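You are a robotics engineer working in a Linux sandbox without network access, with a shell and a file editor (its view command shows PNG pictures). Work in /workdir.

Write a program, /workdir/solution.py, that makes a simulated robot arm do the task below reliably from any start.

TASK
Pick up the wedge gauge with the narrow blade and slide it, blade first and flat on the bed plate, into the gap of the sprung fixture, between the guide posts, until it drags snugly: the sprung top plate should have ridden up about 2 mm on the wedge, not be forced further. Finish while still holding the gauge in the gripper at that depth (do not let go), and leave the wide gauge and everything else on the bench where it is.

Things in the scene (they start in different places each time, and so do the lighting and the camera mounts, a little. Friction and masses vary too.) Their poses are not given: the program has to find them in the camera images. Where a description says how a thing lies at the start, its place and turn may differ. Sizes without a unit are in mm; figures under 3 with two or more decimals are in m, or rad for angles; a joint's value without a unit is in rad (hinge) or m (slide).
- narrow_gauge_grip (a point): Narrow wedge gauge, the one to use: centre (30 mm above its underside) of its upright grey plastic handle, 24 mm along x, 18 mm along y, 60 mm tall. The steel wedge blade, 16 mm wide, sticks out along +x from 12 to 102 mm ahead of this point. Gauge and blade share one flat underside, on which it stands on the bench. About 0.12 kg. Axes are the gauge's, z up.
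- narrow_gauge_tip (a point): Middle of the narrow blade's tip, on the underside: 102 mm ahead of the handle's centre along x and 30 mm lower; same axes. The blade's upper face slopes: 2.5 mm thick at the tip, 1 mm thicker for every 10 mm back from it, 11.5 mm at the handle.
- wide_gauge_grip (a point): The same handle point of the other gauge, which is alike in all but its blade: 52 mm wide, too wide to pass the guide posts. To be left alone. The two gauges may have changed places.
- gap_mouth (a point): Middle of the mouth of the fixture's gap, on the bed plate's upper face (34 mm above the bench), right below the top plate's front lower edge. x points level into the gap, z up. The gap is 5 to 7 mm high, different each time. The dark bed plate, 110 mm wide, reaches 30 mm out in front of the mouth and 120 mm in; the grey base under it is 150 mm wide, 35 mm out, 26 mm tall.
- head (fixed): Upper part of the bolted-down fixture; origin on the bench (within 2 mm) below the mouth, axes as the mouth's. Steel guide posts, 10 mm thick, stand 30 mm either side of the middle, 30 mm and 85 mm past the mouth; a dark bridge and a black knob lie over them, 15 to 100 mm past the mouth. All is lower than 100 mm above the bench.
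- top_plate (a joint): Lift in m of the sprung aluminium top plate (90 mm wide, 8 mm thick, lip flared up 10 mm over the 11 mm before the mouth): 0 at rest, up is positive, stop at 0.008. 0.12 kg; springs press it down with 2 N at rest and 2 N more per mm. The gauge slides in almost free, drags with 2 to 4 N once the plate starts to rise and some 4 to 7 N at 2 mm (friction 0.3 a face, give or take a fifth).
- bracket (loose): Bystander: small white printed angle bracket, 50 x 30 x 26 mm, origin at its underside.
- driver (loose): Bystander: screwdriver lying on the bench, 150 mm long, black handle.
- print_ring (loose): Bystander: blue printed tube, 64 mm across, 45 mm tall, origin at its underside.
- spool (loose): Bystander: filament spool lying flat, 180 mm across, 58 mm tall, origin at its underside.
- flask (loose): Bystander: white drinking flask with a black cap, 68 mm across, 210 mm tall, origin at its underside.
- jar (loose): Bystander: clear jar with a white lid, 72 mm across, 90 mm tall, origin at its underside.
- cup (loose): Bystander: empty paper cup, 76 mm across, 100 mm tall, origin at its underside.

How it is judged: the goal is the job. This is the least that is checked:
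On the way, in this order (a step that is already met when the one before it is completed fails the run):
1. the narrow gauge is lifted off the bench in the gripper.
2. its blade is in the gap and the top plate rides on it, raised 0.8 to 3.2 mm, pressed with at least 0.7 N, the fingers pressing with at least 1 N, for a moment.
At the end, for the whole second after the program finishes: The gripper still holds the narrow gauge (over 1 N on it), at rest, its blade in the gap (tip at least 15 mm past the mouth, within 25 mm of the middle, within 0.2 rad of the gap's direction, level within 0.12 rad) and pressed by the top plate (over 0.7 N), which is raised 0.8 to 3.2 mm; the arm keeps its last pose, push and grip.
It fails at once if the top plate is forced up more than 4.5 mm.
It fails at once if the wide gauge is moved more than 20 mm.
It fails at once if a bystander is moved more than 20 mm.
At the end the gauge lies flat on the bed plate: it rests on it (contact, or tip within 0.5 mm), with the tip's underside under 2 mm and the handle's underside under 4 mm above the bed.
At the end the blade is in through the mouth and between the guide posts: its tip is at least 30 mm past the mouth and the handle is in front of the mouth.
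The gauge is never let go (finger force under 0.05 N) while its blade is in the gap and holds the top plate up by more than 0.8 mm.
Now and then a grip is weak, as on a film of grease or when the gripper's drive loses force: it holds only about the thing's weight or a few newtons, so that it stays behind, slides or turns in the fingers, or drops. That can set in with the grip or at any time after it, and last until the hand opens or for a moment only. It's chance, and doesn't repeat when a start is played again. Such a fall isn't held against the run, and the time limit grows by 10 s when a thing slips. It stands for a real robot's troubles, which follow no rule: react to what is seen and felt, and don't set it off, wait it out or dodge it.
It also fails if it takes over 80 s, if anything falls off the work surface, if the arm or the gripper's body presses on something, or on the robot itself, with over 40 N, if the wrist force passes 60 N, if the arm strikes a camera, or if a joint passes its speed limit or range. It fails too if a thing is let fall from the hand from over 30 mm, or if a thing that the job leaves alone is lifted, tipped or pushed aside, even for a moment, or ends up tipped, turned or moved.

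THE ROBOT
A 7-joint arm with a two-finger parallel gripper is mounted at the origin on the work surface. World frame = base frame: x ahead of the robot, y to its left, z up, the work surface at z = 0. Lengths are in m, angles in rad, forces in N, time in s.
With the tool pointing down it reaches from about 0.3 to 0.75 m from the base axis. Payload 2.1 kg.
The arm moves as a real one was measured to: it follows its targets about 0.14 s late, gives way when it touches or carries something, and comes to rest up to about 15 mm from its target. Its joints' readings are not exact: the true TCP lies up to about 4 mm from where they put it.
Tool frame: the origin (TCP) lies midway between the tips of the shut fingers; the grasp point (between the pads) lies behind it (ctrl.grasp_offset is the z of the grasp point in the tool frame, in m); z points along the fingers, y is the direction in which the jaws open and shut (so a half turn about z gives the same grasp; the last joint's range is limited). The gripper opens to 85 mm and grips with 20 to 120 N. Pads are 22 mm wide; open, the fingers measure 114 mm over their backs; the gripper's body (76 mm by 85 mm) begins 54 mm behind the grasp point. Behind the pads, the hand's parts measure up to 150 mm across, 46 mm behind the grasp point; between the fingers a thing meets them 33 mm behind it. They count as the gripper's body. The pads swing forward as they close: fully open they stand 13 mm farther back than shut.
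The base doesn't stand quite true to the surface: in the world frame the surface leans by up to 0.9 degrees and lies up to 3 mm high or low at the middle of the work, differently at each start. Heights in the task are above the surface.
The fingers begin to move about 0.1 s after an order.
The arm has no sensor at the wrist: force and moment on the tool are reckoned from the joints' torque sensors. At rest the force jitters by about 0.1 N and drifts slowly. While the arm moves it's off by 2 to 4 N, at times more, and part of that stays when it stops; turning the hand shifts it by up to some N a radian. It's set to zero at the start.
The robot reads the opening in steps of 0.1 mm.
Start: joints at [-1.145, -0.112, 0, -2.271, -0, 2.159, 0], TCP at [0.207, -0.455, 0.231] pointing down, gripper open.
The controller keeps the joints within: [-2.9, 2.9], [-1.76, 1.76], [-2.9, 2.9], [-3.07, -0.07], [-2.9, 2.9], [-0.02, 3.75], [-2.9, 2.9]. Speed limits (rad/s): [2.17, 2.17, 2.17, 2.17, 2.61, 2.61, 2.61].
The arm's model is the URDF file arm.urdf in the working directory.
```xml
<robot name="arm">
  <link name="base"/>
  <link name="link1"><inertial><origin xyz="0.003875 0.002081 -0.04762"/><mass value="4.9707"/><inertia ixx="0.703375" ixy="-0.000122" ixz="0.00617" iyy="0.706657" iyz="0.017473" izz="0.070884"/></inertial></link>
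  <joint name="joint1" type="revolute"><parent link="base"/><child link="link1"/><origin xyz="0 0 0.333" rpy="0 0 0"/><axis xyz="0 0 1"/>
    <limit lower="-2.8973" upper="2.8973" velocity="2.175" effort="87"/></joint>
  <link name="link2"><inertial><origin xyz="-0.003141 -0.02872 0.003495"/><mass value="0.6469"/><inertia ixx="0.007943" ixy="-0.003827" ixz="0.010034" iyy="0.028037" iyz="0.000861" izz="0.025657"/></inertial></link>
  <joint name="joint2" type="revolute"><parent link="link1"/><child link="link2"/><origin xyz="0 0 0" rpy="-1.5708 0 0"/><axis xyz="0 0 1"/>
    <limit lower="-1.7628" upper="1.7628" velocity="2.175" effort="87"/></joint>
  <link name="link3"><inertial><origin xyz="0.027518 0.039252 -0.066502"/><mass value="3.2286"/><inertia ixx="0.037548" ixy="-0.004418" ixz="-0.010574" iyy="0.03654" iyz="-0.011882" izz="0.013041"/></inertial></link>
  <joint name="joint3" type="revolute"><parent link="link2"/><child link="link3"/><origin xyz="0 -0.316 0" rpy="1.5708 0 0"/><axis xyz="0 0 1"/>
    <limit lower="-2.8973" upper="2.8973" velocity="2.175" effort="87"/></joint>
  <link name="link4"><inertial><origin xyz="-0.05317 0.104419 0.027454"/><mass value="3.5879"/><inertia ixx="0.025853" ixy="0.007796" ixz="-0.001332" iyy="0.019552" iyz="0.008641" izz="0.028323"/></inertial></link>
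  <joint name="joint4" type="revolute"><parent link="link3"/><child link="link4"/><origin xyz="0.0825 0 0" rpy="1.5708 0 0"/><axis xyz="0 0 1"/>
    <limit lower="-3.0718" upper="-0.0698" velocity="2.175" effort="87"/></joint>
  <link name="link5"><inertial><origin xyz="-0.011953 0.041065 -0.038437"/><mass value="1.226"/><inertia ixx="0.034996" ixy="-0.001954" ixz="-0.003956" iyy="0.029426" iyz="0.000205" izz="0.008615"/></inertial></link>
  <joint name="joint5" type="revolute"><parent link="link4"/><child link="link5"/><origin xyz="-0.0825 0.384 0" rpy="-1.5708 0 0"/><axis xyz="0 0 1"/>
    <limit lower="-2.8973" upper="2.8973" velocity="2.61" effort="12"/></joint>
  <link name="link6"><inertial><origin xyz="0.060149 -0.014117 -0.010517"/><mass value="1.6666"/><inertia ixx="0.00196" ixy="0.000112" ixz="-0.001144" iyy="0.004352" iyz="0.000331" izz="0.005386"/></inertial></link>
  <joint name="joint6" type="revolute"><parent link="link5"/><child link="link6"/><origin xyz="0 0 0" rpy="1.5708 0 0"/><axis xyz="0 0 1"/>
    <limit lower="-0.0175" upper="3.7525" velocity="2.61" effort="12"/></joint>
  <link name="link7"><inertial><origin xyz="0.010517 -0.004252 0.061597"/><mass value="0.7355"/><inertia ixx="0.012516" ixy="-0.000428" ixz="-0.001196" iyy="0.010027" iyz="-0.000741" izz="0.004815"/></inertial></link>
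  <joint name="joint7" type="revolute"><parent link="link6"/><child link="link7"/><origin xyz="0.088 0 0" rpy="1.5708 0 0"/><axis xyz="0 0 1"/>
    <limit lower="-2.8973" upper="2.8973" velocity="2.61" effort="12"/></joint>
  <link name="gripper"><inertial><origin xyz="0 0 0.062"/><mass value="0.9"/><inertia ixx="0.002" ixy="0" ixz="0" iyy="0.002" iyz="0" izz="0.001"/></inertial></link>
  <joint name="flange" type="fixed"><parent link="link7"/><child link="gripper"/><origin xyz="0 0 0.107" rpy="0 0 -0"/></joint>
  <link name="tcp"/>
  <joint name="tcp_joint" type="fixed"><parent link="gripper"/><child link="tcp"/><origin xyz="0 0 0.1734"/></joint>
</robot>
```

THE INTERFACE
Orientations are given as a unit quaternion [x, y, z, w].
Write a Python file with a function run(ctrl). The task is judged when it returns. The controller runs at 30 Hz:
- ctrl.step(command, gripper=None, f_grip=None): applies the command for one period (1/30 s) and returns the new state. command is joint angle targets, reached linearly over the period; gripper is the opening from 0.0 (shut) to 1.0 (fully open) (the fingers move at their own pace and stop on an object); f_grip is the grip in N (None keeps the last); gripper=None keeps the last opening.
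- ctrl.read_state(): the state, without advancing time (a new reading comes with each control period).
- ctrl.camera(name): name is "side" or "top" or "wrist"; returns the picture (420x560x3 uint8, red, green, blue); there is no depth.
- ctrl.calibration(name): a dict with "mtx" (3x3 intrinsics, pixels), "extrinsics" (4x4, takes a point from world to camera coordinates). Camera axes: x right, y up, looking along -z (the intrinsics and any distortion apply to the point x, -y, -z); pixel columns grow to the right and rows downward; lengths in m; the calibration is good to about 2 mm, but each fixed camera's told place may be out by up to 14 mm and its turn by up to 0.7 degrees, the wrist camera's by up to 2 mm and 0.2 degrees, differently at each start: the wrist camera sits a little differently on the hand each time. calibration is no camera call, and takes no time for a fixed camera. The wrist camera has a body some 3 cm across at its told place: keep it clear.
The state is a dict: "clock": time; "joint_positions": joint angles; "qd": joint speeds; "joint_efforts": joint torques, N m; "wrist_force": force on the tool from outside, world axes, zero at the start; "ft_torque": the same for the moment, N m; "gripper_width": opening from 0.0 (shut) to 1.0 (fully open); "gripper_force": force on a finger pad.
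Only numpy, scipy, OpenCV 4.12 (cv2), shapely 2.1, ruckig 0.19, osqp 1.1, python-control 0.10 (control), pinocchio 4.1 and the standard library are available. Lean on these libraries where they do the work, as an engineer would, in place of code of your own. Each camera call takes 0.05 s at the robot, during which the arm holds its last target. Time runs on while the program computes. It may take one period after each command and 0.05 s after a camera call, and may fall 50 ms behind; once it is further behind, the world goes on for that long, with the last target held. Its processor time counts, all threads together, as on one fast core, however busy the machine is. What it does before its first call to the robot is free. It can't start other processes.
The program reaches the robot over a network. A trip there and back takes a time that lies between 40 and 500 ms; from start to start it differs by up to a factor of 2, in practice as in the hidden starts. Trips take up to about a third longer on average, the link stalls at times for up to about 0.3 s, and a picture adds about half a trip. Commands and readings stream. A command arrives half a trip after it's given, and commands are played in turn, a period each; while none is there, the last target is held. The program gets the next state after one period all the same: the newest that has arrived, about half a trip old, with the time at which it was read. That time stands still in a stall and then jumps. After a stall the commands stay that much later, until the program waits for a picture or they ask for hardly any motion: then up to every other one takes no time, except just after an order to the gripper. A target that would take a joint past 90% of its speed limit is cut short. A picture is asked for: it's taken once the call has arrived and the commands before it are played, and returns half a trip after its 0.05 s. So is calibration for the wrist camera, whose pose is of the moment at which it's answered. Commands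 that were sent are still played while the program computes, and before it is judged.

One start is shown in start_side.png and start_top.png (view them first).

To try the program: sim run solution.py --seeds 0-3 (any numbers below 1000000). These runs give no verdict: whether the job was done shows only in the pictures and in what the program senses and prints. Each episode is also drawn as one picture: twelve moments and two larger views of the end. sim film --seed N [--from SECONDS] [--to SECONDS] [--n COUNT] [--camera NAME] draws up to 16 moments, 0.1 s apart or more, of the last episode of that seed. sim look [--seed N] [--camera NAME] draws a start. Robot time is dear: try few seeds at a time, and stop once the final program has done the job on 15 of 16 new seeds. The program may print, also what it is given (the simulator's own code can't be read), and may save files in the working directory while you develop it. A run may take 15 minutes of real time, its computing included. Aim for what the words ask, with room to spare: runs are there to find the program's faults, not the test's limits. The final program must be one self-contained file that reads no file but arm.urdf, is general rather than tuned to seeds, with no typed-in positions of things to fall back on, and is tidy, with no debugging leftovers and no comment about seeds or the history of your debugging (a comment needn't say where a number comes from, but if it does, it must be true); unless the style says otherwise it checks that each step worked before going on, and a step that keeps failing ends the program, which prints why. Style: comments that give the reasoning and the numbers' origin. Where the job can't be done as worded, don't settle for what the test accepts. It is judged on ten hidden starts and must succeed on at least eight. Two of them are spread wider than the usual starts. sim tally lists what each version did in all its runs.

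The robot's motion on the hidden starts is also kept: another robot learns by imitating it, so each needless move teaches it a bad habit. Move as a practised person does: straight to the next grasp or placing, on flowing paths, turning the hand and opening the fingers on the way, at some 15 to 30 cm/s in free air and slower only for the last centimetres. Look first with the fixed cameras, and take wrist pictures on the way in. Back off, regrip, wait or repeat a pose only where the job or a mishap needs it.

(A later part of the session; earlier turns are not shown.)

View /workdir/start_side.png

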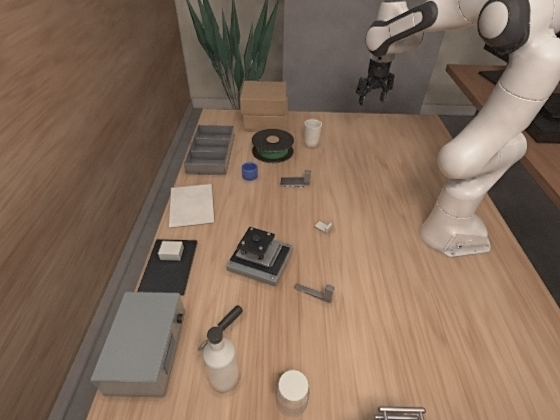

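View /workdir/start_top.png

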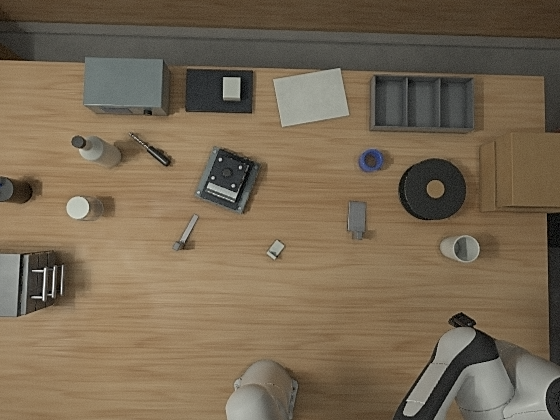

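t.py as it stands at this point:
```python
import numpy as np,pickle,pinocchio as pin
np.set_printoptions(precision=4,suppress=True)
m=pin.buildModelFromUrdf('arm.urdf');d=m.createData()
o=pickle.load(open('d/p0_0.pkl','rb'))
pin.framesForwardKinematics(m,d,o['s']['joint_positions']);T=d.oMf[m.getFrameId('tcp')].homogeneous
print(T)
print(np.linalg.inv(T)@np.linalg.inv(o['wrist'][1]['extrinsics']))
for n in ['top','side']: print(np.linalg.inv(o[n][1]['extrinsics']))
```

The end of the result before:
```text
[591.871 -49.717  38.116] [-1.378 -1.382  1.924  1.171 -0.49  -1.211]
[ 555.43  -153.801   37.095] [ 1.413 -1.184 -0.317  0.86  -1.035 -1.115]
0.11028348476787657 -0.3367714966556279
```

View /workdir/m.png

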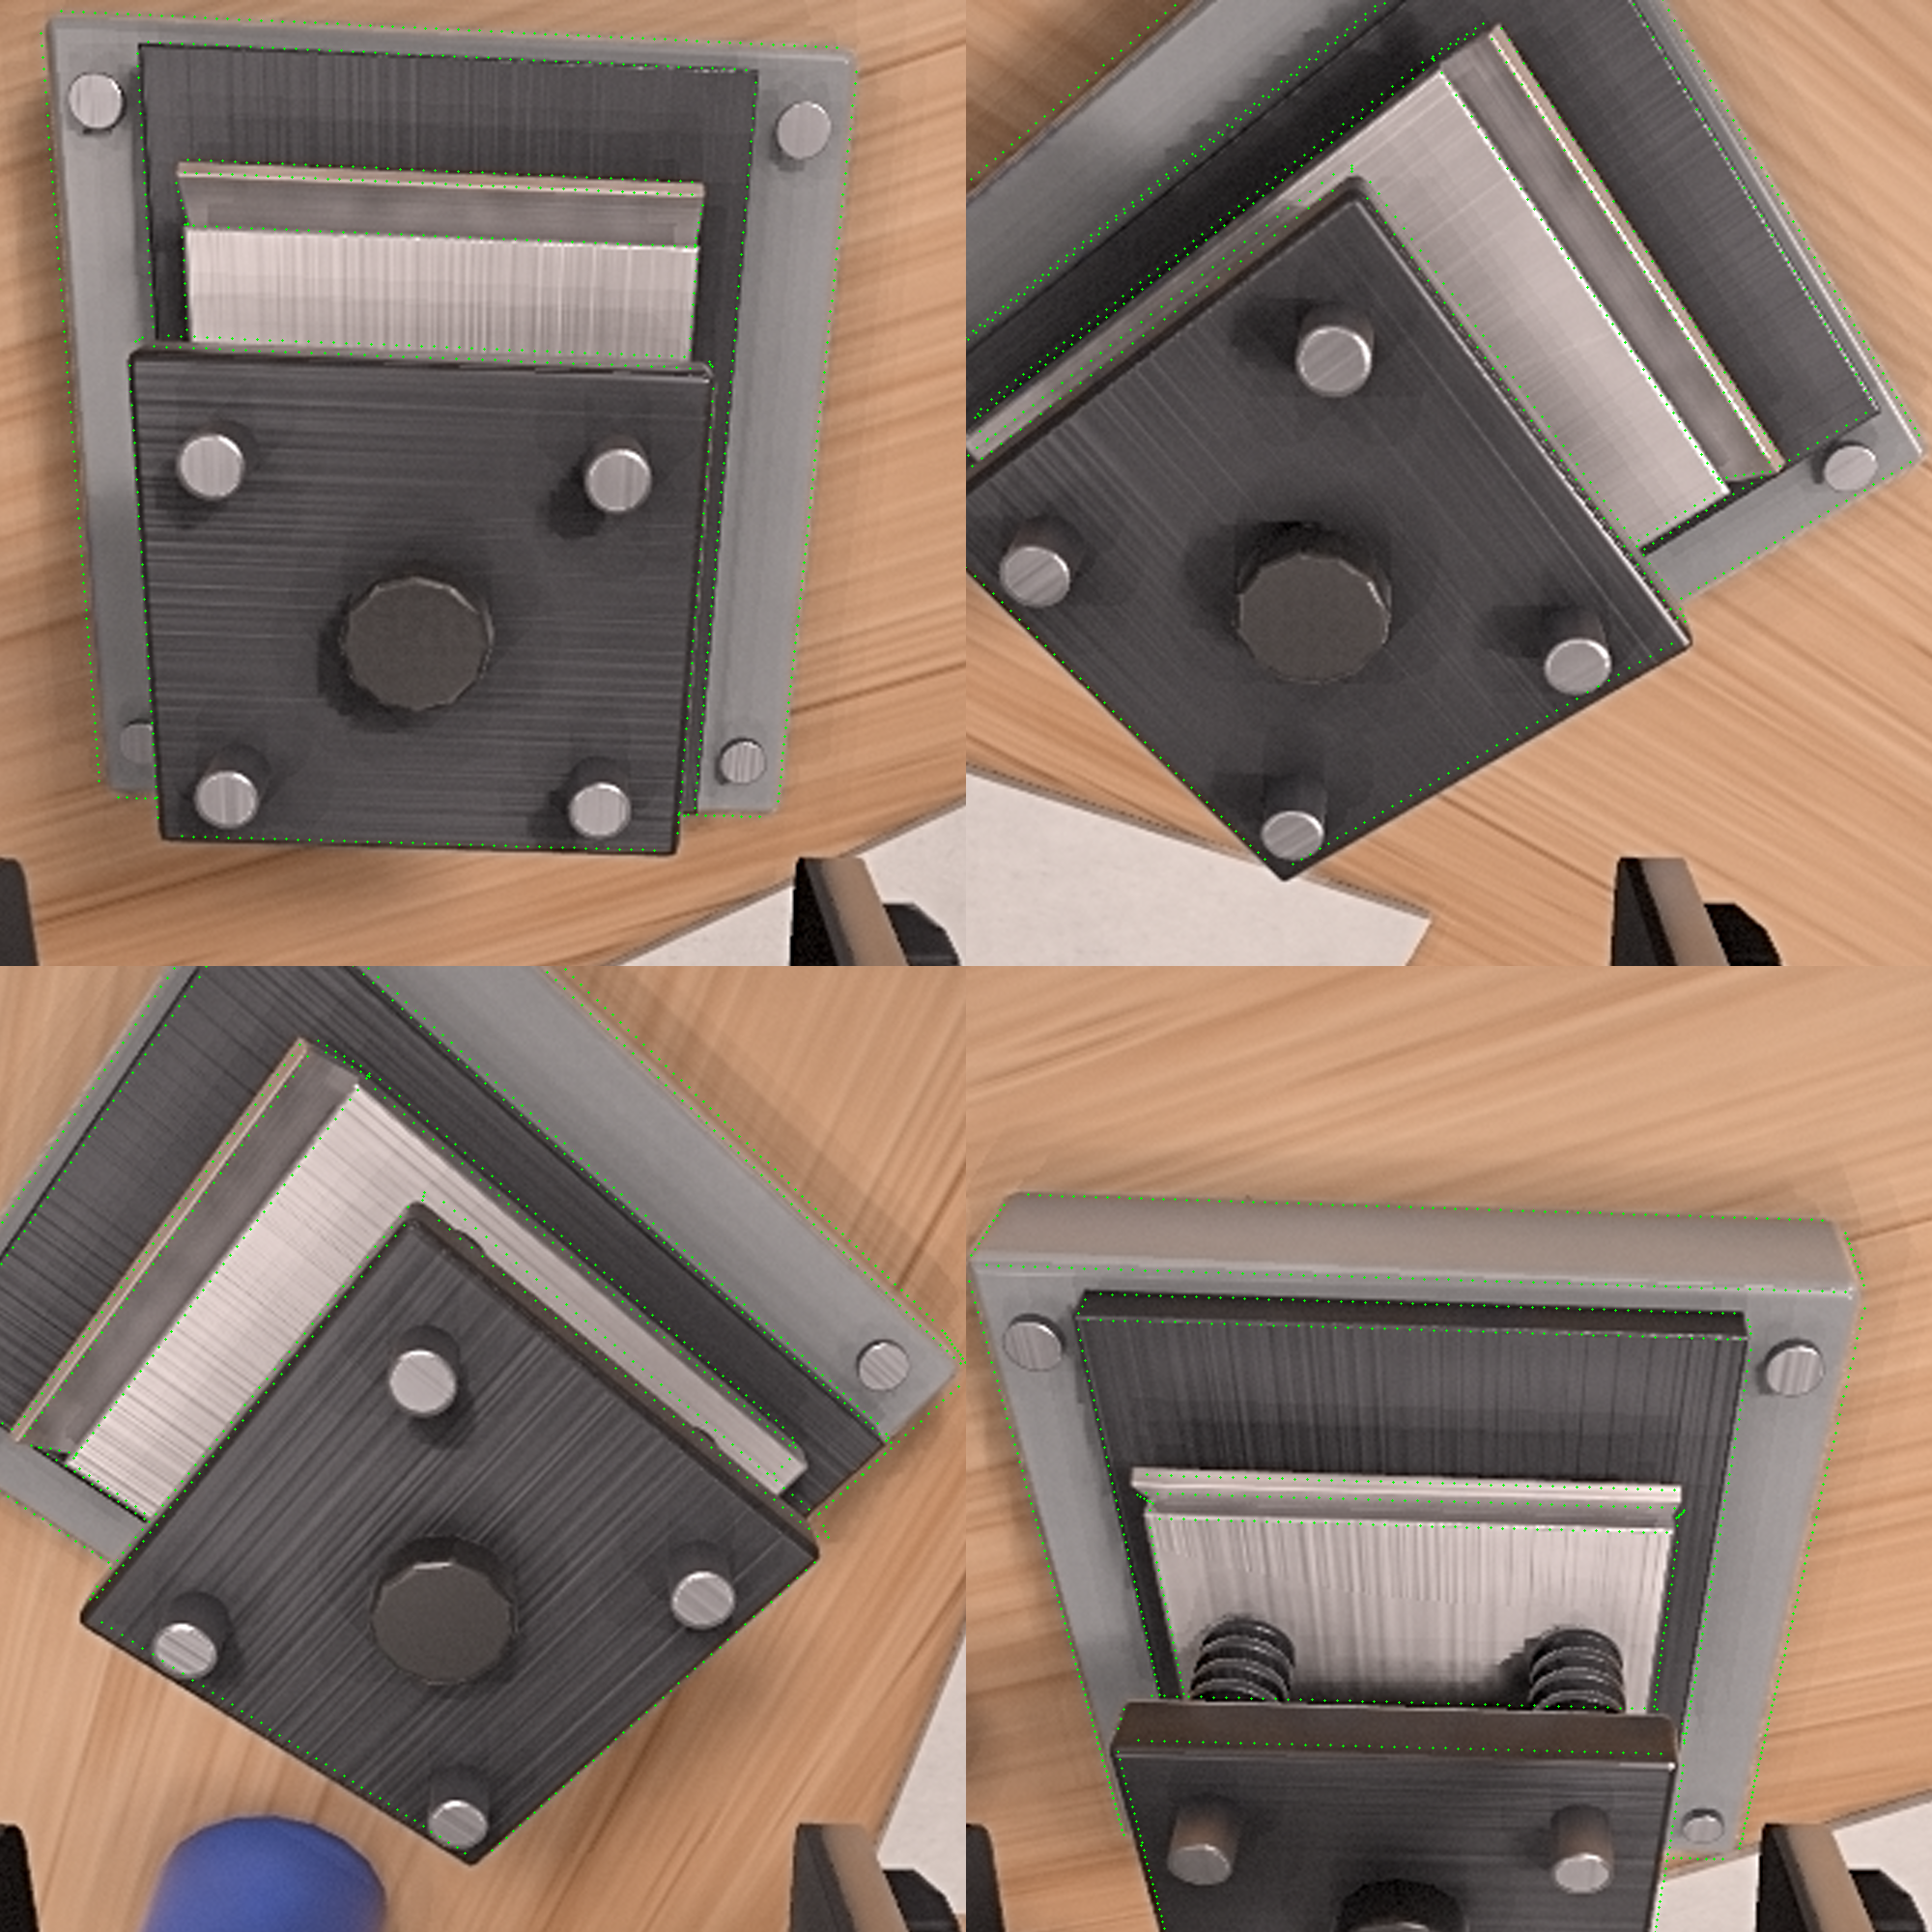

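```bash
cd /workdir; cat > solution.py <<'E'
"""Slide the narrow wedge gauge into the sprung fixture until its top plate has risen 2 mm."""
import cv2
import numpy as np
import pinocchio as pin
from scipy.ndimage import convolve1d
from scipy.spatial.transform import Rotation

cv2.setNumThreads(1)
MM = 1e-3
RATE = 30
UP = np.array([0., 0., 1.])
inv = np.linalg.inv


class Failure(Exception):
    """A step did not work."""


# ---------------------------------------------------------------- geometry

def frame(p=(0, 0, 0), R=np.eye(3)):
    T = np.eye(4)
    T[:3, :3], T[:3, 3] = R, p
    return T


def rot(x=0., y=0., z=0.):
    return pin.exp3(np.array([x, y, z], float))


def apply(T, points):
    return np.asarray(points) @ T[:3, :3].T + T[:3, 3]


def heading(T):
    return np.arctan2(T[1, 0], T[0, 0])


def wrap(angle):
    return (angle + np.pi) % (2 * np.pi) - np.pi


class Prism:
    """A four-cornered outline in x and z (mm, anticlockwise), drawn out along y."""

    def __init__(self, outline, width, radius=0., shade=0., rides=False, fitted=True):
        xz = np.array(outline, float) * MM
        self.radius, self.shade, self.rides, self.fitted = radius * MM, shade, rides, fitted
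        self.corners = np.array([[x, y * width * MM / 2, z] for y in (-1, 1) for x, z in xz])
        along = np.roll(xz, -1, 0) - xz
        along /= np.linalg.norm(along, axis=1)[:, None]
        self.normals = np.array([[dz, 0, -dx] for dx, dz in along] + [[0, -1, 0], [0, 1, 0]])
        self.offsets = (self.corners @ self.normals.T).max(0)
        self.edges = []  # two corners, and the two faces that meet between them
        for i in range(4):
            j = (i + 1) % 4
            self.edges += [(i, j, i, 4), (i + 4, j + 4, i, 5), (j, j + 4, i, j)]

    def hides(self, eye, points):
        room = self.offsets - 0.2 * MM - self.normals @ eye
        rate = (points - eye) @ self.normals.T
        t = room / np.where(np.abs(rate) < 1e-12, 1e-12, rate)
        return np.where(rate < 0, t, 0).max(1) < np.where(rate >= 0, t, 1).min(1)


def box(x0, x1, z0, z1, width, **more):
    return Prism([(x0, z0), (x1, z0), (x1, z1), (x0, z1)], width, **more)


GAUGE = [box(-12, 12, 0, 60, 18, radius=2), Prism([(12, 0), (102, 0), (102, 2.5), (12, 11.5)], 16)]
TIP, TIP_THICKNESS, SLOPE = 102 * MM, 2.5 * MM, 0.1
BED_HEIGHT = 34 * MM
MID_GAP = 6 * MM


def fixture_model(opening=MID_GAP):
    g = opening / MM
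    return [box(-35, 125, -34, -8, 150, radius=2, shade=0.8),
            box(-30, 120, -8, 0, 110, shade=0.3),
            box(0, 100, g, g + 8, 90, shade=1.1, rides=True),
            Prism([(-11, g + 10), (0, g), (2, g + 2.2), (-9, g + 12.2)], 90, shade=1.0, rides=True),
            box(15, 100, 42, 53, 90, shade=0.3, fitted=False)]


# ---------------------------------------------------------------- vision

class View:
    def __init__(self, image, mtx, pose):
        self.mtx, self.pose = mtx, pose
        self.rgb = image.astype(np.float32)
        soft = cv2.GaussianBlur(self.rgb, (0, 0), 0.7)
        self.light = soft.mean(2)
        warmth = (soft[..., 0] - soft[..., 2]) / (3 * self.light + 20)
        self.grey = np.clip(1 - warmth / np.percentile(warmth[::4, ::4], 70), 0, 1).astype(np.float32)
        self.free = np.ones(image.shape[:2], np.uint8)
        self.free[:4] = self.free[-4:] = self.free[:, :4] = self.free[:, -4:] = 0

    def project(self, points):
        c = (points - self.pose[:3, 3]) @ self.pose[:3, :3]
        K = self.mtx
        return np.stack([K[0, 2] - K[0, 0] * c[..., 0] / c[..., 2],
                         K[1, 2] + K[1, 1] * c[..., 1] / c[..., 2]], -1)

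    def at_height(self, pixel, z):
        K, eye = self.mtx, self.pose[:3, 3]
        ray = self.pose[:3, :3] @ [(pixel[0] - K[0, 2]) / K[0, 0], (K[1, 2] - pixel[1]) / K[1, 1], -1]
        return eye + ray * (z - eye[2]) / ray[2]

    def hull(self, points):
        return cv2.convexHull(self.project(points).astype(np.float32))[:, 0]

    def mask(self, points, margin=4):
        outline = np.round(self.hull(points)).astype(np.int32)
        cv2.fillConvexPoly(self.free, outline, 0)
        cv2.polylines(self.free, [outline], True, 0, 2 * margin)


def sample(image, pixels):
    pixels = pixels.astype(np.float32)
    return cv2.remap(image, pixels[..., 0], pixels[..., 1], cv2.INTER_LINEAR)


def match_outline(view, model, T, reach, shaded=False):
    """Slide a drawing of the model up to `reach` pixels over the picture: (correlation, pose)."""
    hulls = [view.hull(apply(T, part.corners)) for part in model]
    low = np.floor(np.vstack(hulls).min(0)).astype(int) - 5
    w, h = np.ceil(np.vstack(hulls).max(0)).astype(int) + 6 - low
    drawing = np.zeros((4 * h, 4 * w, 2), np.float32)
    for part, hull in zip(model, hulls):
        cv2.fillConvexPoly(drawing, np.round((hull - low) * 4 + 1.5).astype(np.int32), (1, part.shade))
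    drawing = cv2.GaussianBlur(cv2.resize(drawing, (w, h), interpolation=cv2.INTER_AREA), (0, 0), 1)
    size, centre = (w + 2 * reach, h + 2 * reach), tuple(low + (np.array([w, h]) - 1) / 2)
    seen = cv2.getRectSubPix(view.grey, size, centre)
    if shaded:
        light = cv2.getRectSubPix(view.light, size, centre)
        wood = np.average(light, weights=1.001 - seen)
        seen = np.dstack([seen, 2 * seen * light / wood]).astype(np.float32)
        drawing[..., 1] *= 2
    else:
        drawing = drawing[..., 0].copy()
    _, score, _, best = cv2.minMaxLoc(cv2.matchTemplate(seen, drawing, cv2.TM_CCOEFF_NORMED))
    origin = view.at_height(view.project(T[:3, 3]) + best - reach, T[2, 3])
    return score, frame(origin, T[:3, :3])


def match_turned(view, model, T, turns, reach, shaded=False):
    return max((match_outline(view, model, frame(T[:3, 3], rot(z=a) @ T[:3, :3]), reach, shaded)
                for a in turns), key=lambda m: m[0])


def in_reach(p):
    return p[0] > 0.15 and 0.28 < np.hypot(p[0], p[1]) < 0.82


def disc(size):
    size = int(size) | 1
    return cv2.getStructuringElement(cv2.MORPH_ELLIPSE, (size, size))


def find_fixture(top):
    per_metre = top.mtx[0, 0] / top.pose[2, 3]
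    dark = top.grey * (top.light < 1.1 * np.median(top.light))
    filled = cv2.blur(dark, (int(0.13 * per_metre),) * 2)
    found = []
    for _ in range(16):
        _, share, _, pixel = cv2.minMaxLoc(filled)
        if share < 0.4:
            break
        cv2.circle(filled, pixel, int(0.12 * per_metre), 0, -1)
        centre = top.at_height(pixel, BED_HEIGHT)
        if in_reach(centre):
            for yaw in np.arange(-1.4, 1.41, 0.2):
                T = frame(centre, rot(z=yaw)) @ frame([-45 * MM, 0, 0])
                found.append(match_outline(top, fixture_model(), T, 12, shaded=True))
    if not found:
        raise Failure("the fixture is not in the top picture")
    T = max(found, key=lambda m: m[0])[1]
    score, T = match_turned(top, fixture_model(), T, np.arange(-0.12, 0.121, 0.02), 4, shaded=True)
    print("fixture score", score, sorted([round(f[0],2) for f in found if np.linalg.norm(f[1][:3,3]-T[:3,3])>.04])[-1:])
    if score < 0.5:
        raise Failure("nothing in the top picture looks like the fixture")
    return T


def find_gauge(top, side):
    per_metre = top.mtx[0, 0] / top.pose[2, 3]
    thin = cv2.morphologyEx(top.grey, cv2.MORPH_TOPHAT, disc(0.036 * per_metre))
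    count, labels, stats, centres = cv2.connectedComponentsWithStats((thin > 0.25).astype(np.uint8))
    found = []
    for i in range(1, count):
        centre = top.at_height(centres[i], 0)
        if stats[i, cv2.CC_STAT_AREA] < 500 * (MM * per_metre) ** 2 or not in_reach(centre):
            continue
        rows, columns = np.nonzero(labels == i)
        spread, axes = np.linalg.eigh(np.cov(columns, rows))
        if not 0.06 < np.sqrt(12 * spread[1]) / per_metre < 0.17:
            continue
        along = top.at_height(centres[i] + axes[:, 1], 0) - centre
        for flip in (0, np.pi):
            T = frame(centre, rot(z=np.arctan2(along[1], along[0]) + flip)) @ frame([-42 * MM, 0, 0])
            score, T = match_turned(top, GAUGE, T, np.arange(-0.24, 0.241, 0.04), 8)
            s2 = match_outline(side, GAUGE, T, 14)[0] if side else score
            found.append((score + s2, T, score, s2))
    print("gauge scores", [np.round(f[2:], 2).tolist() for f in found])
    if not found:
        raise Failure("the narrow gauge is not in the top picture")
    return max(found, key=lambda m: m[0])[1]


class Edges:
    """Points every few mm along those edges of a model that the camera can see."""

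    def __init__(self, view, model, T, spacing=4 * MM):
        eye = apply(inv(T), view.pose[:3, 3])
        rows = []
        for part in model:
            facing = part.normals @ eye > part.offsets
            first = len(rows)
            for a, b, f, g in part.edges:
                if not (part.fitted and (facing[f] or facing[g])):
                    continue
                A, B = part.corners[a], part.corners[b]
                length = np.linalg.norm(B - A)
                n = int((length - 2 * part.radius - MM) / spacing)
                along, out = (B - A) / length, part.normals[f] + part.normals[g]
                rim = facing[f] != facing[g]
                if part.radius and not rim:
                    continue
                across = np.cross(along, A - eye)
                across *= np.sign(across @ out) / np.linalg.norm(across)
                points = (A + B) / 2 + np.outer((np.arange(n) - (n - 1) / 2) * spacing, along)
                points += part.radius * (across - out)
                rows.append(np.c_[points, np.tile(np.r_[along, across, rim, part.rides, 0], (n, 1))])
            for other in model:
                if other is not part:
                    for row in rows[first:]:
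                        row[:, 11] += other.hides(eye, row[:, :3])
        rows = np.vstack(rows)
        rows = rows[rows[:, 11] == 0]
        self.points, self.rim, self.rides = rows[:, :3], rows[:, 9] > 0, rows[:, 10] > 0
        self.pixels = view.project(apply(T, self.points))
        self.tangents = view.project(apply(T, self.points + MM * rows[:, 3:6])) - self.pixels
        self.tangents /= np.linalg.norm(self.tangents, axis=1)[:, None]
        outward = view.project(apply(T, self.points + MM * rows[:, 6:9])) - self.pixels
        self.normals = self.tangents[:, ::-1] * [1, -1]
        self.normals *= np.sign((self.normals * outward).sum(1))[:, None]
        self.free = sample(view.free, self.pixels[None])[0] > 0


def search(view, model, T, moves, keep):
    """The few of the poses T @ move whose edges best meet steps in greyness and brightness."""
    edges = Edges(view, model, T, 6 * MM)
    poses = T @ np.array(moves)
    points = np.einsum('hij,nj->hni', poses[:, :3, :3], edges.points) + poses[:, None, :3, 3]
    pixels, step = view.project(points), 4 * edges.normals
    maps = cv2.GaussianBlur(np.dstack([view.grey, np.log(view.light + 20)]), (0, 0), 2)
    drop = sample(maps, pixels - step) - sample(maps, pixels + step)
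    merit = np.tanh(drop[..., 0] / 0.3) * edges.rim + 0.6 * np.tanh(np.abs(drop[..., 1]) / 0.2) - 0.2
    score = (merit * sample(view.free, pixels)).sum(1)
    best = []
    for _ in range(keep):
        i = score.argmax()
        best.append(poses[i])
        score[np.abs(pixels - pixels[i]).mean((1, 2)) < 4] = -np.inf
    return best


def edge_offsets(view, edges, radius):
    """For each point, the distance along its normal to the likeliest image edge, and its weight."""
    steps = np.arange(-radius - 1.5, radius + 1.51, 0.5)
    line = edges.pixels[:, None] + steps[:, None] * edges.normals[:, None]
    profile = sum(sample(view.rgb, line + t * edges.tangents[:, None]) for t in (-4, -2, 0, 2, 4)) / 5
    slope = np.linalg.norm(profile[:, 4:] - profile[:, :-4], axis=2) / (profile[:, 2:-2].mean(2) + 40)
    left, mid, right = slope[:, :-2], slope[:, 1:-1], slope[:, 2:]
    strength = np.where((mid > left) & (mid >= right), mid ** 2 / (mid ** 2 + 0.15 ** 2), 0)
    steps = steps[3:-3]
    best = (strength * np.sqrt(mid) * np.exp(-(steps / radius) ** 2)).argmax(1)
    at = np.arange(len(best)), best
    fine = 0.25 * (right[at] - left[at]) / np.maximum(2 * mid[at] - left[at] - right[at], 1e-6)
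    return steps[best] + np.clip(fine, -0.25, 0.25), strength[at] * edges.free


def refine(view, build, T, prior, spread, opening=MID_GAP):
    """Fit pose and plate opening to the image edges: (support, pose, opening, share)."""
    first_opening = opening
    for radius in (8, 6, 4, 3, 2, 2):
        edges = Edges(view, build(opening), T)
        offsets, strength = edge_offsets(view, edges, radius)
        motions = [np.tile(e, (len(offsets), 1)) for e in np.eye(3)]
        motions += [np.cross(e, edges.points) for e in np.eye(3)] + [np.outer(edges.rides, UP)]
        moved = view.project(apply(T, edges.points + 1e-5 * np.array(motions))) - edges.pixels
        J = (moved * edges.normals).sum(2).T / 1e-5
        off = inv(prior) @ T
        drift = np.r_[off[:3, 3], pin.log3(off[:3, :3]), opening - first_opening]
        pull = np.diag(1 / np.square(spread))
        x = np.zeros(7)
        for _ in range(4):
            weight = strength / (1 + ((offsets - J @ x) / (0.3 * radius)) ** 2) ** 2
            weight = weight / (0.5 * radius) ** 2
            H = J.T @ (J * weight[:, None]) + pull
            x = np.linalg.solve(H, J.T @ (weight * offsets) - pull @ drift)
        T, opening = T @ frame(x[:3], rot(*x[3:6])), opening + x[6]
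    support = (strength * (np.abs(offsets - J @ x) < 1)).sum()
    return support, T, opening, support / max(edges.free.sum(), 1), np.sqrt(np.diag(inv(H)))


def grid(x=0., y=0., z=0., roll=0., yaw=0., pivot=(0, 0, 0)):
    def span(limit, step):
        n = int(round(limit / step))
        return step * np.arange(-n, n + 1)
    shifts = np.stack(np.meshgrid(span(x, 3 * MM), span(y, 3 * MM), span(z, 4 * MM)), -1).reshape(-1, 3)
    moves = []
    for R in (rot(x=a, z=b) for a in span(roll, 0.1) for b in span(yaw, 0.06)):
        block = np.tile(frame(pivot - R @ pivot, R), (len(shifts), 1, 1))
        block[:, :3, 3] += shifts
        moves.append(block)
    return np.concatenate(moves)


def locate(view, build, guess, moves, spread, opening=MID_GAP):
    starts = search(view, build(opening), guess, moves, 3) if moves is not None else [guess]
    return max((refine(view, build, T, guess, spread, opening) for T in starts), key=lambda f: f[0])


# ---------------------------------------------------------------- arm

MODEL = pin.buildModelFromUrdf("arm.urdf")
DATA = MODEL.createData()
TCP, FLANGE = MODEL.getFrameId("tcp"), MODEL.getFrameId("gripper")

JOINT_STIFFNESS = np.diag([40., 30, 50, 25, 35, 25, 10])
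JOINT_DAMPING = np.diag([4.8, 6.5, 5, 5.5, 3, 2, 1])
FLANGE_STIFFNESS = np.diag([400., 400, 400, 15, 15, 15])
FLANGE_DAMPING = np.diag([37., 37, 37, 2, 2, 2])
FRICTION = np.array([1.2, 1.4, 0.5, 0.85, 0.89, 0.36, 0.39])
BIAS = np.array([-0.54, 0.26, -0.15, -0.5, 0.01, -0.12, 0.03])


def fk(q):
    pin.framesForwardKinematics(MODEL, DATA, q)
    return DATA.oMf[TCP].homogeneous.copy()


def jacobian(q, at=TCP):
    return pin.computeFrameJacobian(MODEL, DATA, q, at, pin.LOCAL_WORLD_ALIGNED)


def ik(T, q):
    q, used = q.copy(), [0, 1, 3, 4, 5, 6]
    for _ in range(20):
        now = fk(q)
        error = np.r_[T[:3, 3] - now[:3, 3], pin.log3(T[:3, :3] @ now[:3, :3].T)]
        if np.abs(error).max() < 1e-6:
            if np.all((q > MODEL.lowerPositionLimit + 0.06) & (q < MODEL.upperPositionLimit - 0.06)):
                return q
            break
        q[used] += np.clip(np.linalg.solve(jacobian(q)[:, used], error), -0.2, 0.2)
    raise Failure("the hand cannot reach %s" % np.round(T[:3, 3], 3))


FLIP = rot(x=np.pi)


def to_vector(T):
    angles = Rotation.from_matrix(T[:3, :3] @ FLIP).as_euler("ZYX")
    bearing = np.arctan2(T[1, 3], T[0, 3])
    angles[0] = bearing + wrap(angles[0] - bearing)
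    return np.r_[T[:3, 3], angles]


def to_pose(v):
    return frame(v[:3], rot(z=v[3]) @ rot(y=v[4]) @ rot(x=v[5]) @ FLIP)


class Arm:
    def __init__(self, ctrl):
        self.ctrl = ctrl
        told = ctrl.calibration("wrist")
        self.state = ctrl.read_state()
        self.mtx = told["mtx"]
        self.camera = inv(self.pose) @ inv(told["extrinsics"])
        self.command = self.state["joint_positions"].copy()
        self.payload = 0.
        self.trim = np.zeros(7)
        self.lag = 10

    @property
    def pose(self):
        return fk(self.state["joint_positions"])

    @property
    def width(self):
        return self.state["gripper_width"] * 85 * MM

    def fixed_view(self, name):
        told = self.ctrl.calibration(name)
        return View(self.ctrl.camera(name), told["mtx"], inv(told["extrinsics"]))

    def wrist_view(self):
        image = self.ctrl.camera("wrist")
        self.state = self.ctrl.read_state()
        hand = self.pose
        view = View(image, self.mtx, hand @ self.camera)
        half = self.width / 2 / MM
        for s in (-1, 1):
            for x, ys, zs in ((12, (half, half + 14), (-40, 0)), (20, (half - 2, 70), (-65, -30))):
                view.mask(apply(hand, MM * np.array([[a, s * y, z] for a in (-x, x) for y in ys for z in zs])))
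        return view

    def step(self, **gripper):
        self.state = self.ctrl.step(self.command, **gripper)

    def plan(self, legs, blend):
        q = self.state["joint_positions"]
        nodes, times = [to_vector(fk(q))], [0.]
        for T, speed in legs:
            nodes.append(to_vector(T))
            change = nodes[-1] - nodes[-2]
            times.append(times[-1] + max(np.linalg.norm(change[:3]) / speed, np.linalg.norm(change[3:]) / 1.2, 0.02))
        half = int(blend * RATE / 2)
        ticks = np.arange(-half, np.ceil(times[-1] * RATE) + half + 2) / RATE
        path = np.array([np.interp(ticks, times, c) for c in np.transpose(nodes)]).T
        window = np.hanning(2 * half + 3)[1:-1]
        joints = []
        for v in convolve1d(path, window / window.sum(), axis=0, mode="nearest"):
            q = ik(to_pose(v), q)
            joints.append(q)
        return np.array(joints)

    def move(self, legs, blend=0.5, load=None, watch=None, **gripper):
        joints = self.plan(legs, blend)
        speeds = np.gradient(joints, axis=0) * RATE
        accelerations = np.gradient(speeds, axis=0) * RATE
        sliding = convolve1d(np.tanh(speeds / 0.006), [0.25, 0.5, 0.25], axis=0, mode="nearest")
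        for k, (q, v, a) in enumerate(zip(joints, speeds, accelerations)):
            J = jacobian(q, FLANGE)
            stiffness = JOINT_STIFFNESS + J.T @ FLANGE_STIFFNESS @ J
            gravity = pin.computeGeneralizedGravity(MODEL, DATA, q).copy()
            torque = pin.rnea(MODEL, DATA, q, v, a) - gravity + 0.042 * a
            torque += (JOINT_DAMPING + J.T @ FLANGE_DAMPING @ J) @ v + FRICTION * sliding[k]
            torque += BIAS + 0.017 * gravity + (1.5 + self.payload) * J[2] + self.trim
            if load:
                torque += jacobian(q).T @ load(fk(q))
            self.reference = q, v, torque
            self.command = q + np.linalg.solve(stiffness, torque)
            self.step(**gripper)
            gripper = {}
            if watch:
                watch()


# ---------------------------------------------------------------- the job

LEAN = 0.3


def run(ctrl):
    np.set_printoptions(precision=4, suppress=True)
    arm = Arm(ctrl)
    top, side = arm.fixed_view("top"), arm.fixed_view("side")
    fixture, rough = find_fixture(top), find_gauge(top, side)
    s = 1 if apply(inv(fixture), rough[:3, 3])[1] < 0 else -1
    grip = frame([0, 0, 46 * MM], rot(z=-s * np.pi / 2) @ rot(y=-LEAN) @ FLIP) @ frame([0, 0, 14 * MM])
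    arm.move([(rough @ grip @ frame([0, 0, -0.095]), 0.3)], 0.7, gripper=50 / 85, f_grip=80)
    fit = locate(arm.wrist_view(), lambda _: GAUGE, rough, grid(0.033, 0.033, yaw=0.12, pivot=(0.04, 0, 0)),
                 [0.03, 0.03, 0.005, 0.01, 0.01, 0.2, 1])
    gauge = fit[1]
    print("gauge", s, gauge[:3, 3], gauge[:3, 3] - rough[:3, 3], pin.log3(gauge[:3, :3]), fit[3:])
    fixture[:2, 3] += (gauge - rough)[:2, 3]
    fixture[2, 3] += gauge[2, 3] / 2
    hand = gauge @ grip
    arm.move([(hand @ frame([0, 0, -0.045]), 0.15), (hand @ frame([0, 0, -0.012]), 0.12), (hand, 0.06)], 0.4)
    arm.step(gripper=0.)
    for _ in range(60):
        arm.step()
        if arm.state["gripper_force"] > 40:
            break
    print("grip", arm.width, arm.state["gripper_force"], (inv(hand) @ arm.pose)[:3, 3], pin.log3((inv(hand) @ arm.pose)[:3, :3]))
    held = inv(arm.pose) @ gauge
    across = held[:3, 1] * [1, 0, 1]
    across /= np.linalg.norm(across)
    held = frame(held[:3, 3] * [1, 0, 1], np.c_[[0, -s, 0], across, np.cross([0, -s, 0], across)])
    arm.payload = 1.2

    def at(x, z=0., y=0.):
        return fixture @ frame([x - TIP, y, z]) @ inv(held)
    start = arm.pose
    lifted = frame(0.046 * UP) @ start
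    arm.move([(lifted, 0.15), (at(-0.024, 0.012), 0.22)], 0.5)

    def look(moves, spread, opening=MID_GAP):
        view = arm.wrist_view()
        g = locate(view, lambda _: GAUGE, arm.pose @ held, None, [0.002, 0.002, 0.002, 0.02, 0.005, 0.005, 1])
        for part in GAUGE:
            view.mask(apply(g[1], part.corners))
        f = locate(view, fixture_model, fixture, moves, spread, opening)
        rel = inv(f[1]) @ g[1]
        d = inv(arm.pose @ held) @ g[1]
        print("held", d[:3, 3] * 1e3, pin.log3(d[:3, :3]), g[3], "\n fixture", (f[1] - fixture)[:3, 3] * 1e3, pin.log3(f[1][:3, :3]), f[2] * 1e3, f[3], f[4] * 1e3,
              "\n tip", apply(rel, [TIP, 0, 0]) * 1e3, pin.log3(rel[:3, :3]), arm.state["wrist_force"])
        return inv(arm.pose) @ g[1], f[1], f[2]
    held, fixture, _ = look(grid(0.018, 0.018, 0.008, yaw=0.06), [0.02, 0.02, 0.006, 0.01, 0.01, 0.1, 0.001])
    gap = MID_GAP

    def load(hand):
        tip = apply(inv(fixture) @ hand @ held, [TIP, 0, 0])
        press = 3 * np.clip(1 - tip[2] / 0.002, 0, 1)
        lift = TIP_THICKNESS + SLOPE * tip[0] - gap
        drag = 0.3 * press + 0.7 * (3.2 + 2000 * lift) * np.clip(lift / 0.0002, 0, 1)
        force = fixture[:3, :3] @ [drag, 0, -press]
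        return np.r_[force, np.cross(apply(held, [0.06, 0, 0]) @ hand[:3, :3].T, force)]
    arm.move([(at(-0.008, 0.002), 0.06), (at(0.005), 0.05), (at(0.022), 0.04)], 0.4, load)
    held, fixture, gap = look(None, [0.003, 0.003, 0.003, 0.01, 0.01, 0.02, 0.001])
    depth = (np.clip(gap, 0.005, 0.007) + 0.002 - TIP_THICKNESS) / SLOPE
    print("depth", depth)
    arm.move([(at(depth), 0.025)], 0.4, load)
    held, fixture, opening = look(None, [0.003, 0.003, 0.003, 0.01, 0.01, 0.02, 0.001], gap + 0.002)
    print("lift", (opening - gap) * 1e3)
E
cat > t.py <<'E'
from solution import *
import pickle,time
o=pickle.load(open('d/p0_0.pkl','rb'));c=o['top'][1];I=[]
for i in range(60):
    im=cv2.imread(f'tops/{i}.png');v=View(im[...,::-1],c['mtx'],inv(c['extrinsics']))
    t=time.process_time();F=find_fixture(v);G=find_gauge(v,None);print(i,round(time.process_time()-t,2),F[:2,3].round(3),round(heading(F),2),G[:2,3].round(3),round(heading(G),2))
    for m,T in((GAUGE,G),(fixture_model()[:1],F),(fixture_model()[3:4],F)):
        for p in m: cv2.polylines(im,[np.round(v.hull(apply(T,p.corners))).astype(np.int32)],True,(0,255,0))
    I.append(im[115:285,130:430])
cv2.imwrite('m.png',np.vstack([np.hstack(I[i*6:i*6+6]) for i in range(10)]))
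E
python3 t.py | paste - - -
```

View /workdir/m.png

```text
fixture score 0.947021484375 [0.78]	gauge scores [[0.85, 0.85], [0.84, 0.84], [0.35, 0.35], [0.4, 0.4], [0.88, 0.88], [0.95, 0.95], [0.45, 0.45], [0.27, 0.27]]	0 0.1 [ 0.61  -0.114] -0.34 [ 0.405 -0.332] 0.05
fixture score 0.9202302098274231 [0.8]	gauge scores [[0.8, 0.8], [0.75, 0.75], [0.39, 0.39], [0.4, 0.4], [0.95, 0.95], [0.97, 0.97], [0.49, 0.49], [0.32, 0.32]]	1 0.1 [ 0.546 -0.025] 0.32 [ 0.399 -0.224] 0.41
fixture score 0.9380812048912048 [0.75]	gauge scores [[0.74, 0.74], [0.74, 0.74], [0.4, 0.4], [0.41, 0.41], [0.84, 0.84], [0.9, 0.9], [0.46, 0.46], [0.3, 0.3]]	2 0.1 [0.583 0.075] -0.3 [0.459 0.35 ] 0.36
fixture score 0.8691837787628174 [0.73]	gauge scores [[0.71, 0.71], [0.72, 0.72], [0.31, 0.31], [0.46, 0.46], [0.92, 0.92], [0.95, 0.95], [0.45, 0.45], [0.34, 0.34]]	3 0.1 [ 0.603 -0.16 ] 0.02 [ 0.397 -0.22 ] -0.13
fixture score 0.6204264163970947 [0.54]	gauge scores [[0.35, 0.35], [0.38, 0.38], [0.68, 0.68], [0.75, 0.75], [0.87, 0.87], [0.93, 0.93], [0.41, 0.41], [0.34, 0.34]]	4 0.13 [ 0.638 -0.02 ] -0.32 [0.515 0.172] 0.28
fixture score 0.8576762676239014 [0.69]	gauge scores [[0.39, 0.39], [0.41, 0.41], [0.83, 0.83], [0.76, 0.76], [0.91, 0.91], [0.93, 0.93], [0.35, 0.35], [0.27, 0.27]]	5 0.1 [ 0.638 -0.014] -0.12 [0.462 0.206] -0.29
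Traceback (most recent call last):
  File "/workdir/t.py", line 6, in <module>
    t=time.process_time();F=find_fixture(v);G=find_gauge(v,None);print(i,round(time.process_time()-t,2),F[:2,3].round(3),round(heading(F),2),G[:2,3].round(3),round(heading(G),2))
                            ~~~~~~~~~~~~^^^
  File "/workdir/solution.py", line 176, in find_fixture
    raise Failure("the fixture is not in the top picture")
solution.Failure: the fixture is not in the top picture
```

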